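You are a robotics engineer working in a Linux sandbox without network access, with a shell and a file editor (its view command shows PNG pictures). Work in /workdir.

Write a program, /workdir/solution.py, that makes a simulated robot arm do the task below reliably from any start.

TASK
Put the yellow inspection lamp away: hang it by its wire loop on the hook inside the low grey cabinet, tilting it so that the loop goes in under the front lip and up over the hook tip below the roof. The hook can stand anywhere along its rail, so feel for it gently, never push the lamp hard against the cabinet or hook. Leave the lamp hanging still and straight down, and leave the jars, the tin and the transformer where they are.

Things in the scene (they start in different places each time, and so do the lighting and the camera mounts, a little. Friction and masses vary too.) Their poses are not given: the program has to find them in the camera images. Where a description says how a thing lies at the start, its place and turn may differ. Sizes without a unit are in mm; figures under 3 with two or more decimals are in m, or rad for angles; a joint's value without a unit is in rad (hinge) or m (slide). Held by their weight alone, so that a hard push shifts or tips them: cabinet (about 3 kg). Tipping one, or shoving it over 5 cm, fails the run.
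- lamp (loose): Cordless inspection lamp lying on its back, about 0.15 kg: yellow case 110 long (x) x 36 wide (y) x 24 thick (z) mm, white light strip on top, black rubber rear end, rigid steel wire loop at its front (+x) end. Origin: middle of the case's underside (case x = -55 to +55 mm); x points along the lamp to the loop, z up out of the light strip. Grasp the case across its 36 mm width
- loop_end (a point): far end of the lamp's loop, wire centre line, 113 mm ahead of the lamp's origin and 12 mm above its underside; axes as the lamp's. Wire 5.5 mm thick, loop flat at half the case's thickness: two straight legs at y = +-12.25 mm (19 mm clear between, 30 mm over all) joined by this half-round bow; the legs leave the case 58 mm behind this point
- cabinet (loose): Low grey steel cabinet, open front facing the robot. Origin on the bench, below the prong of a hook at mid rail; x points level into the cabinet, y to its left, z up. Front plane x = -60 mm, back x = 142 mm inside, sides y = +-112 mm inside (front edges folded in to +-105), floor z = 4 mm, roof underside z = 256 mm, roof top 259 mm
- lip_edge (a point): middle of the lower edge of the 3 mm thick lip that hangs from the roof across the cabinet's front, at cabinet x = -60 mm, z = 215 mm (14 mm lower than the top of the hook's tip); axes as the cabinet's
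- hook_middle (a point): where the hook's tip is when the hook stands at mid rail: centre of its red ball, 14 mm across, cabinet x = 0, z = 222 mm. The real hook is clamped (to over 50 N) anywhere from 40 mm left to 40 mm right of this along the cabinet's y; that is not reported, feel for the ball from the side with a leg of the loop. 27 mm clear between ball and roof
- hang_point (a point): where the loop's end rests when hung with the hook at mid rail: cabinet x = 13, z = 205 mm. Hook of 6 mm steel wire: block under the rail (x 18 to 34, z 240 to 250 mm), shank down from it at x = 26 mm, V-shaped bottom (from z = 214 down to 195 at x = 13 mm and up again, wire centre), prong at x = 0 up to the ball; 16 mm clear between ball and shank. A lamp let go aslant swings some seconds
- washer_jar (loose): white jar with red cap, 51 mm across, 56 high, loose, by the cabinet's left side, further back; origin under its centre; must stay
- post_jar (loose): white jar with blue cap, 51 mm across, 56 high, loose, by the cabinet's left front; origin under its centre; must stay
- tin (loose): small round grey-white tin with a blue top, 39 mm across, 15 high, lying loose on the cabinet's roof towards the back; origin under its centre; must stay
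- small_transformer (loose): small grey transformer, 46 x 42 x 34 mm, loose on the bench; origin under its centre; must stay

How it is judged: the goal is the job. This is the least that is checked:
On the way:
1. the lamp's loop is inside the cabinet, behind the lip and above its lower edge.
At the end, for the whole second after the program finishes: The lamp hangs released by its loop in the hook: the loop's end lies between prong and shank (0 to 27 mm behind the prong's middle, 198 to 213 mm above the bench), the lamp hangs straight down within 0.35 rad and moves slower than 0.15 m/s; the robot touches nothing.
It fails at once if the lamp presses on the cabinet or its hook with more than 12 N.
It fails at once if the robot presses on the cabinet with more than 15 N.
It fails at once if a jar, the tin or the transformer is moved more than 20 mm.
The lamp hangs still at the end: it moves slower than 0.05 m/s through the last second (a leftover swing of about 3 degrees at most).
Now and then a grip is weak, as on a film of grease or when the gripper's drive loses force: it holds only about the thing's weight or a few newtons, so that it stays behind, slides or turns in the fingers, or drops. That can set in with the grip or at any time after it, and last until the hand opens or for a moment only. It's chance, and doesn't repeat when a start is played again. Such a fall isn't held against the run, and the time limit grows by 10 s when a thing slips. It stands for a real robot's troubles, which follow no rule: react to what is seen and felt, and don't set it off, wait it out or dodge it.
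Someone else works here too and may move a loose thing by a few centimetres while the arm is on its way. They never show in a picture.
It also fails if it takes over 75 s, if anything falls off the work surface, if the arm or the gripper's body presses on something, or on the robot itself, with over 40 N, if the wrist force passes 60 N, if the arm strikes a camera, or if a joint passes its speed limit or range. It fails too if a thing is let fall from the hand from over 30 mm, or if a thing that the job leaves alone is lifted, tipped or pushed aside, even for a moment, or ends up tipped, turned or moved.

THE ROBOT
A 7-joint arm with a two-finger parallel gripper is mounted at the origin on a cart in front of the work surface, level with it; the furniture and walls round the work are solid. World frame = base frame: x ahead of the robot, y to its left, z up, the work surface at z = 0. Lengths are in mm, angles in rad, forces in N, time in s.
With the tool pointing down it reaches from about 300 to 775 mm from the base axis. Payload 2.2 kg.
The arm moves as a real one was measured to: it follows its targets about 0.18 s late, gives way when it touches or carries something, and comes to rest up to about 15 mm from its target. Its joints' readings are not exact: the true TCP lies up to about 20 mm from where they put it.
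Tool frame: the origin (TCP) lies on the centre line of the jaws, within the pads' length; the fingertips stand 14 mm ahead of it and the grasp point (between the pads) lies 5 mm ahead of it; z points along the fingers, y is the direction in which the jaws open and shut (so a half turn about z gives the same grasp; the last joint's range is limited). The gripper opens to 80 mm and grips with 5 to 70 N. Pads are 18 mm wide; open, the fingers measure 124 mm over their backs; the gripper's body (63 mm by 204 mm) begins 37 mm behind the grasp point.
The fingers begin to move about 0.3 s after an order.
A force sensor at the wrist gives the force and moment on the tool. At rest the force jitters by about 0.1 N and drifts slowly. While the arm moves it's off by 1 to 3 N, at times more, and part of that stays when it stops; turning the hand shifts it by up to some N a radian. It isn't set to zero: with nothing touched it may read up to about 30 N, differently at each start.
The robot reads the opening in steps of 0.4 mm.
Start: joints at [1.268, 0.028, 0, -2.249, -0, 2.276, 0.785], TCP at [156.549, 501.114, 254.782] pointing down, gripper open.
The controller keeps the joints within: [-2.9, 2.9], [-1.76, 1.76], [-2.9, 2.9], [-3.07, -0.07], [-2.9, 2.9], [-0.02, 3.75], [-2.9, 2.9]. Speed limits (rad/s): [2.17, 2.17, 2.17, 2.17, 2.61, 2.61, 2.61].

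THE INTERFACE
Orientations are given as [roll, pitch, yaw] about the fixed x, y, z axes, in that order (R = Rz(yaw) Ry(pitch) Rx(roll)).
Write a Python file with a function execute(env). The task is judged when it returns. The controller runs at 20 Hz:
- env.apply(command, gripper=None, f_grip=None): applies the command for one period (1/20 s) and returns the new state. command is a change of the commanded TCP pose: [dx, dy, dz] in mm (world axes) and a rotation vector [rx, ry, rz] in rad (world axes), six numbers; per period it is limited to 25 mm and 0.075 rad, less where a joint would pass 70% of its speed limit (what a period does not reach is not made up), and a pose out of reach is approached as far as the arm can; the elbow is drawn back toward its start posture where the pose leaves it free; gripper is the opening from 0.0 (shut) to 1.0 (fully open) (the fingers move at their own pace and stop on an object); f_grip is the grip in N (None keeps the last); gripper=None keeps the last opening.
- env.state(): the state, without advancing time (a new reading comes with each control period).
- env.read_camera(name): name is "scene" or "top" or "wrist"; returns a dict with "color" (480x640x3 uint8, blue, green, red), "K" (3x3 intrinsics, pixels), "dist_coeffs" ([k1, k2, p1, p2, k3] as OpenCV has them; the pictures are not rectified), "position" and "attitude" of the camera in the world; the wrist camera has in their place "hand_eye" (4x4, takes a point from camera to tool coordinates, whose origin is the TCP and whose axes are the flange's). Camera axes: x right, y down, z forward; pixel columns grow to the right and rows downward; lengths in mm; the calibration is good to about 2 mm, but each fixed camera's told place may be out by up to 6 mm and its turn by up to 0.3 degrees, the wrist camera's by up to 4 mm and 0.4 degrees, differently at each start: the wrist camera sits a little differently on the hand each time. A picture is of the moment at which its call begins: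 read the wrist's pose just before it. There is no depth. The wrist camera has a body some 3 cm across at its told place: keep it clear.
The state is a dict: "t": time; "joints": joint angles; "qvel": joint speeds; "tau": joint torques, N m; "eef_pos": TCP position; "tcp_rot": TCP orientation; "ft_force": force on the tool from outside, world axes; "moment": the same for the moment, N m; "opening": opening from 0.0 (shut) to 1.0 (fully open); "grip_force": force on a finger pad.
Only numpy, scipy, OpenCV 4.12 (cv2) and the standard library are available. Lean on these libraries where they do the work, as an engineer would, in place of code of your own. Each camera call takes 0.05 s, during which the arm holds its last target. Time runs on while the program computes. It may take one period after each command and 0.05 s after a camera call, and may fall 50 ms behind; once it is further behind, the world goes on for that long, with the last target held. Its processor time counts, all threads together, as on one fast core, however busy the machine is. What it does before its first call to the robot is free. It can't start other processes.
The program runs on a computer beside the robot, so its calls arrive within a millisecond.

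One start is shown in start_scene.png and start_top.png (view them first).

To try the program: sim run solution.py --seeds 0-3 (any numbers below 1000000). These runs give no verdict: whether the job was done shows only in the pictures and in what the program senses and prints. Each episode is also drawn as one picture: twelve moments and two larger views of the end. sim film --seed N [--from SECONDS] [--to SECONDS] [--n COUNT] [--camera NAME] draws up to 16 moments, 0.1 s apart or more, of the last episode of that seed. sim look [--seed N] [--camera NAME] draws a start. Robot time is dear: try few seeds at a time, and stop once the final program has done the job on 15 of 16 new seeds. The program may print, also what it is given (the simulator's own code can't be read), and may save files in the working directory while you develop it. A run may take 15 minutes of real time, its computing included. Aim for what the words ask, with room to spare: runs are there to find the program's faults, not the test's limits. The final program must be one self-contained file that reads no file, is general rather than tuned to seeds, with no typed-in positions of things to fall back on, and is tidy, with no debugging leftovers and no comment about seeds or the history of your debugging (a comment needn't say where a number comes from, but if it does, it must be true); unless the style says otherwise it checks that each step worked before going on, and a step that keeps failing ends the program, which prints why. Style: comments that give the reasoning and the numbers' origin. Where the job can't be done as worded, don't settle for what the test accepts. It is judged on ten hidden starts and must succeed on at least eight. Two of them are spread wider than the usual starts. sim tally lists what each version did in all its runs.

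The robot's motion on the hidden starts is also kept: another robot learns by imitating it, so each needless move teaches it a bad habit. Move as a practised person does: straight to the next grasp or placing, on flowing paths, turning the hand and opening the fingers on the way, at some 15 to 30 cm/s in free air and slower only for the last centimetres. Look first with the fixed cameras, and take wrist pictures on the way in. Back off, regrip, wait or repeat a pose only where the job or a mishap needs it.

View /workdir/start_scene.png

View /workdir/start_top.png

```bash
cd /workdir; ls -la; sim --help; sim run --help; sim look --help; sim film --help; nproc; python3 -V
```

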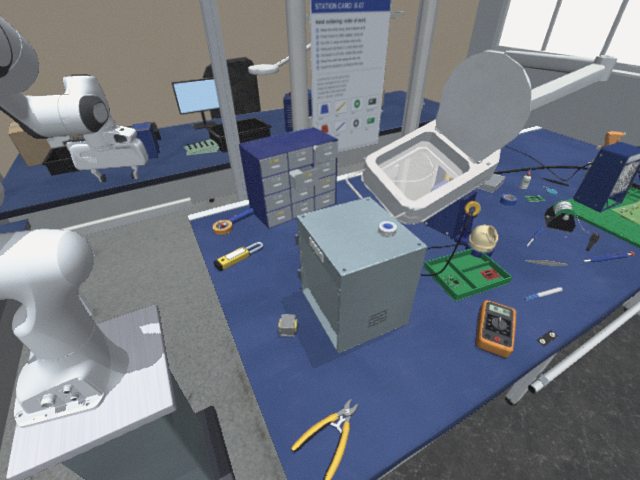

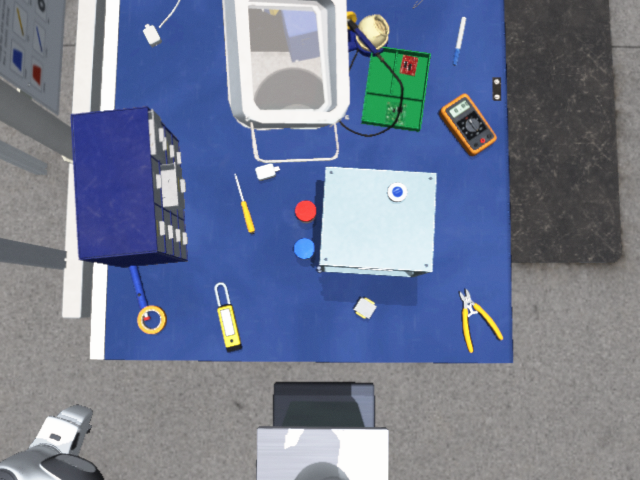

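```text
total 908
drwxr-xr-x  3 agent agent   4096 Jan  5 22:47 .
drwxr-xr-x 23 root  root    4096 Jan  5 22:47 ..
drwxr-xr-x  2 agent agent   4096 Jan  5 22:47 pics
-rw-r--r--  1 agent agent 498475 Jan  1  1970 start_scene.png
-rw-r--r--  1 agent agent 414730 Jan  1  1970 start_top.png
usage: sim [-h] {run,look,film,tally} ...

positional arguments:
  {run,look,film,tally}

options:
  -h, --help            show this help message and exit
usage: sim run [-h] [--seeds SEEDS] [--film] program

positional arguments:
  program

options:
  -h, --help     show this help message and exit
  --seeds SEEDS
  --film
usage: sim look [-h] [--seed SEED] [--camera CAMERA]

options:
  -h, --help       show this help message and exit
  --seed SEED
  --camera CAMERA
usage: sim film [-h] [--seed SEED] [--from START] [--to STOP] [--n N]
                [--camera CAMERA]

options:
  -h, --help       show this help message and exit
  --seed SEED
  --from START
  --to STOP
  --n N
  --camera CAMERA
4
Python 3.13.15
```

```bash
cd /workdir; mkdir -p d; cat > cap.py <<'E'
import numpy as np, pickle, time
def execute(env):
    o={n:env.read_camera(n) for n in("top","scene","wrist")}
    o['state']=env.state()
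    import os
    k=int(o['top']['color'].astype(np.int64).sum()%100000)
    pickle.dump(o,open(f'/workdir/d/start_{k}.pkl','wb'))
    print(k)
    for n in("top","scene","wrist"):
        print(n,{a:np.round(b,3).tolist() for a,b in o[n].items() if a!='color'})
    print(o['state'])
E
sim run cap.py --seeds 0-5; ls d pics; sim tally
```

```text
seed 0: ran (1.45 s)
  peaks (forces smoothed over 0.04 s; joint_speed as a share of its limit): {'wrist_N': 0.05, 'joint_speed': 0.0}
  printed:
    90988
    top {'K': [[595.772, 0.0, 319.044], [0.0, 595.772, 245.439], [0.0, 0.0, 1.0]], 'dist_coeffs': [-0.044, 0.0, 0.0, 0.0, 0.0], 'position': [487.551, 20.595, 1477.226], 'attitude': [-3.067, -0.002, -1.568]}
    scene {'K': [[318.491, 0.0, 321.045], [0.0, 318.491, 240.904], [0.0, 0.0, 1.0]], 'dist_coeffs': [-0.026, 0.0, 0.0, 0.0, 0.0], 'position': [276.692, -619.614, 666.698], 'attitude': [-2.212, 0.026, -0.454]}
    wrist {'K': [[383.302, 0.0, 318.678], [0.0, 383.302, 238.515], [0.0, 0.0, 1.0]], 'dist_coeffs': [-0.075, 0.0, 0.0, 0.0, 0.0], 'hand_eye': [[0.001, -0.924, -0.383, 84.548], [1.0, 0.001, 0.0, -20.972], [0.0, -0.383, 0.924, -79.528], [0.0, 0.0, 0.0, 1.0]]}
    {'t': 0.15, 'joints': array([ 1.26789255e+00,  2.67797999e-02,  9.33638148e-05, -2.24806430e+00,
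            5.59981003e-06,  2.27629102e+00,  7.85393113e-01]), 'qvel': array([ 0.00058792,  0.00162633, -0.00068259,  0.00072476,  0.00134644,
            0.00033626,  0.00026148]), 'tau': array([-1.08140703e-02, -2.90683160e+01,  2.16011486e-02,  2.05876561e+01,
            4.46009373e-01,  2.20363069e+00,  1.07311869e-01]), 'eef_pos': array([156.65411808, 501.42676229, 255.52261163]), 'tcp_rot': array([-3.14158589e+00, -1.44691349e-03,  1.26798614e+00]), 'ft_force': array([ 2.56291307,  4.5566378 , -7.54713495]), 'moment': array([ 0.11733695, -0.15726479, -0.05253358]), 'grip_force': 0.0, 'opening': 1.0000869565217392}
seed 1: ran (1.45 s)
  peaks (forces smoothed over 0.04 s; joint_speed as a share of its limit): {'wrist_N': 0.05, 'joint_speed': 0.0}
  printed:
    21192
    top {'K': [[595.772, 0.0, 319.044], [0.0, 595.772, 245.439], [0.0, 0.0, 1.0]], 'dist_coeffs': [-0.044, 0.0, 0.0, 0.0, 0.0], 'position': [487.327, 9.904, 1472.742], 'attitude': [-3.091, -0.006, -1.59]}
    scene {'K': [[318.491, 0.0, 321.045], [0.0, 318.491, 240.904], [0.0, 0.0, 1.0]], 'dist_coeffs': [-0.026, 0.0, 0.0, 0.0, 0.0], 'position': [292.863, -601.229, 669.367], 'attitude': [-2.21, 0.002, -0.461]}
    wrist {'K': [[383.302, 0.0, 318.678], [0.0, 383.302, 238.515], [0.0, 0.0, 1.0]], 'dist_coeffs': [-0.075, 0.0, 0.0, 0.0, 0.0], 'hand_eye': [[0.001, -0.924, -0.383, 84.548], [1.0, 0.001, 0.0, -20.968], [0.0, -0.383, 0.924, -79.529], [0.0, 0.0, 0.0, 1.0]]}
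    {'t': 0.15, 'joints': array([ 1.26790850e+00,  2.67733378e-02,  7.96327001e-05, -2.24799184e+00,
           -2.07223207e-06,  2.27628965e+00,  7.85375205e-01]), 'qvel': array([-0.00084016,  0.00124987, -0.00082468, -0.00105594, -0.00080398,
           -0.00050544,  0.00049071]), 'tau': array([ -0.06249206, -29.0670712 ,   0.04176363,  20.61049999,
             0.46526397,   2.22031751,   0.13692192]), 'eef_pos': array([156.66227632, 501.45413816, 255.55736456]), 'tcp_rot': array([-3.14159213e+00, -1.52447395e-03,  1.26801124e+00]), 'ft_force': array([ 0.57050453, -4.53300745, -1.88881788]), 'moment': array([-0.05523266,  0.01266056, -0.05433175]), 'grip_force': 0.0, 'opening': 1.0000869565217392}
seed 2: ran (1.45 s)
  peaks (forces smoothed over 0.04 s; joint_speed as a share of its limit): {'wrist_N': 0.05, 'joint_speed': 0.0}
  printed:
    2329
    top {'K': [[595.772, 0.0, 319.044], [0.0, 595.772, 245.439], [0.0, 0.0, 1.0]], 'dist_coeffs': [-0.044, 0.0, 0.0, 0.0, 0.0], 'position': [473.599, 2.379, 1501.611], 'attitude': [-3.07, 0.005, -1.6]}
    scene {'K': [[318.491, 0.0, 321.045], [0.0, 318.491, 240.904], [0.0, 0.0, 1.0]], 'dist_coeffs': [-0.026, 0.0, 0.0, 0.0, 0.0], 'position': [272.027, -619.914, 675.29], 'attitude': [-2.222, -0.004, -0.448]}
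    wrist {'K': [[383.302, 0.0, 318.678], [0.0, 383.302, 238.515], [0.0, 0.0, 1.0]], 'dist_coeffs': [-0.075, 0.0, 0.0, 0.0, 0.0], 'hand_eye': [[0.001, -0.924, -0.383, 84.549], [1.0, 0.001, 0.0, -20.965], [0.0, -0.383, 0.924, -79.53], [0.0, 0.0, 0.0, 1.0]]}
    {'t': 0.15, 'joints': array([ 1.26793833e+00,  2.67888043e-02,  1.16530666e-04, -2.24806464e+00,
           -4.26470820e-05,  2.27623257e+00,  7.85388135e-01]), 'qvel': array([ 0.00086857,  0.00043215,  0.00100224, -0.00022657, -0.00056497,
            0.0011093 ,  0.00163412]), 'tau': array([-1.36712257e-02, -2.91047751e+01,  2.22959287e-02,  2.05833438e+01,
            5.14173204e-01,  2.19720492e+00,  1.44021656e-01]), 'eef_pos': array([156.62025302, 501.42388873, 255.51257282]), 'tcp_rot': array([ 3.14156326e+00, -1.37912071e-03,  1.26809134e+00]), 'ft_force': array([-0.2447564 , -1.58422446, -6.57418915]), 'moment': array([ 0.05385958,  0.08976274, -0.0295861 ]), 'grip_force': 0.0, 'opening': 1.0000869565217392}
seed 3: ran (1.45 s)
  peaks (forces smoothed over 0.04 s; joint_speed as a share of its limit): {'wrist_N': 0.05, 'joint_speed': 0.0}
  printed:
    25089
    top {'K': [[595.772, 0.0, 319.044], [0.0, 595.772, 245.439], [0.0, 0.0, 1.0]], 'dist_coeffs': [-0.044, 0.0, 0.0, 0.0, 0.0], 'position': [488.849, 1.953, 1496.528], 'attitude': [-3.084, 0.003, -1.583]}
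    scene {'K': [[318.491, 0.0, 321.045], [0.0, 318.491, 240.904], [0.0, 0.0, 1.0]], 'dist_coeffs': [-0.026, 0.0, 0.0, 0.0, 0.0], 'position': [281.58, -608.238, 679.554], 'attitude': [-2.208, -0.022, -0.414]}
    wrist {'K': [[383.302, 0.0, 318.678], [0.0, 383.302, 238.515], [0.0, 0.0, 1.0]], 'dist_coeffs': [-0.075, 0.0, 0.0, 0.0, 0.0], 'hand_eye': [[0.001, -0.924, -0.383, 84.547], [1.0, 0.001, 0.0, -20.97], [0.0, -0.383, 0.924, -79.529], [0.0, 0.0, 0.0, 1.0]]}
    {'t': 0.15, 'joints': array([ 1.26788314e+00,  2.68014222e-02,  1.07658737e-04, -2.24803586e+00,
            3.61846606e-05,  2.27628868e+00,  7.85368707e-01]), 'qvel': array([ 0.00058553,  0.00160903,  0.00040017,  0.00018018,  0.00012914,
            0.00081201, -0.00069289]), 'tau': array([  0.03176167, -29.05070989,   0.07748925,  20.59450736,
             0.49779751,   2.17200185,   0.11710211]), 'eef_pos': array([156.65141454, 501.43700609, 255.52340387]), 'tcp_rot': array([-3.14156223e+00, -1.45139984e-03,  1.26799559e+00]), 'ft_force': array([2.12413602, 0.11729279, 0.54250262]), 'moment': array([-0.0002979 , -0.03707954, -0.00998201]), 'grip_force': 0.0, 'opening': 1.0000869565217392}
seed 4: ran (1.45 s)
  peaks (forces smoothed over 0.04 s; joint_speed as a share of its limit): {'wrist_N': 0.05, 'joint_speed': 0.0}
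  printed:
    53413
    top {'K': [[595.772, 0.0, 319.044], [0.0, 595.772, 245.439], [0.0, 0.0, 1.0]], 'dist_coeffs': [-0.044, 0.0, 0.0, 0.0, 0.0], 'position': [489.517, 8.111, 1469.34], 'attitude': [-3.065, -0.006, -1.604]}
    scene {'K': [[318.491, 0.0, 321.045], [0.0, 318.491, 240.904], [0.0, 0.0, 1.0]], 'dist_coeffs': [-0.026, 0.0, 0.0, 0.0, 0.0], 'position': [288.068, -597.429, 691.022], 'attitude': [-2.249, -0.003, -0.455]}
    wrist {'K': [[383.302, 0.0, 318.678], [0.0, 383.302, 238.515], [0.0, 0.0, 1.0]], 'dist_coeffs': [-0.075, 0.0, 0.0, 0.0, 0.0], 'hand_eye': [[0.001, -0.924, -0.383, 84.548], [1.0, 0.001, 0.0, -20.967], [0.0, -0.383, 0.924, -79.529], [0.0, 0.0, 0.0, 1.0]]}
    {'t': 0.15, 'joints': array([ 1.26792089e+00,  2.67902732e-02,  6.66609795e-05, -2.24803863e+00,
            8.69055869e-06,  2.27626103e+00,  7.85424189e-01]), 'qvel': array([-0.00092409,  0.00148746, -0.00034617, -0.00023228, -0.00016369,
           -0.00136076,  0.0006472 ]), 'tau': array([-3.05299797e-02, -2.90342209e+01,  2.88648696e-03,  2.05529688e+01,
            4.68185957e-01,  2.19073657e+00,  1.50375856e-01]), 'eef_pos': array([156.65396639, 501.43002722, 255.52561637]), 'tcp_rot': array([-3.14158420e+00, -1.43213132e-03,  1.26795471e+00]), 'ft_force': array([-5.5311597 , -0.70605476, -1.48964272]), 'moment': array([-0.00731685,  0.17632494, -0.06950824]), 'grip_force': 0.0, 'opening': 1.0000869565217392}
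seed 5: ran (1.45 s)
  peaks (forces smoothed over 0.04 s; joint_speed as a share of its limit): {'wrist_N': 0.05, 'joint_speed': 0.0}
  printed:
    80477
    top {'K': [[595.772, 0.0, 319.044], [0.0, 595.772, 245.439], [0.0, 0.0, 1.0]], 'dist_coeffs': [-0.044, 0.0, 0.0, 0.0, 0.0], 'position': [463.936, 8.295, 1499.348], 'attitude': [-3.059, -0.002, -1.591]}
    scene {'K': [[318.491, 0.0, 321.045], [0.0, 318.491, 240.904], [0.0, 0.0, 1.0]], 'dist_coeffs': [-0.026, 0.0, 0.0, 0.0, 0.0], 'position': [283.594, -591.955, 667.965], 'attitude': [-2.189, 0.012, -0.483]}
    wrist {'K': [[383.302, 0.0, 318.678], [0.0, 383.302, 238.515], [0.0, 0.0, 1.0]], 'dist_coeffs': [-0.075, 0.0, 0.0, 0.0, 0.0], 'hand_eye': [[0.001, -0.924, -0.383, 84.549], [1.0, 0.001, 0.0, -20.968], [0.0, -0.383, 0.924, -79.529], [0.0, 0.0, 0.0, 1.0]]}
    {'t': 0.15, 'joints': array([ 1.26790947e+00,  2.67706106e-02,  1.03032681e-04, -2.24802557e+00,
           -1.56507666e-05,  2.27628236e+00,  7.85401631e-01]), 'qvel': array([ 9.19173226e-04,  2.49777099e-03, -1.07637075e-03, -3.12823124e-04,
           -6.12050402e-05, -8.34520000e-04, -4.22538723e-04]), 'tau': array([ 1.11812789e-02, -2.90732196e+01,  2.81891090e-03,  2.05806014e+01,
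            4.62309798e-01,  2.20909934e+00,  1.80375064e-01]), 'eef_pos': array([156.64698345, 501.44374473, 255.54349948]), 'tcp_rot': array([ 3.14158349e+00, -1.48617594e-03,  1.26801799e+00]), 'ft_force': array([ 0.86732458, -5.42914832, -0.98643387]), 'moment': array([-0.30571741, -0.10143811,  0.22670174]), 'grip_force': 0.0, 'opening': 1.0000869565217392}
6 run
d:
start_21192.pkl
start_2329.pkl
start_25089.pkl
start_53413.pkl
start_80477.pkl
start_90988.pkl

pics:
version 1, cap.py: 6 runs, on seeds 0-5; peak wrist force 0 N, highest fall 0 mm, largest shift of a thing to be left alone 0 mm
The program as it stands hasn't run.
```

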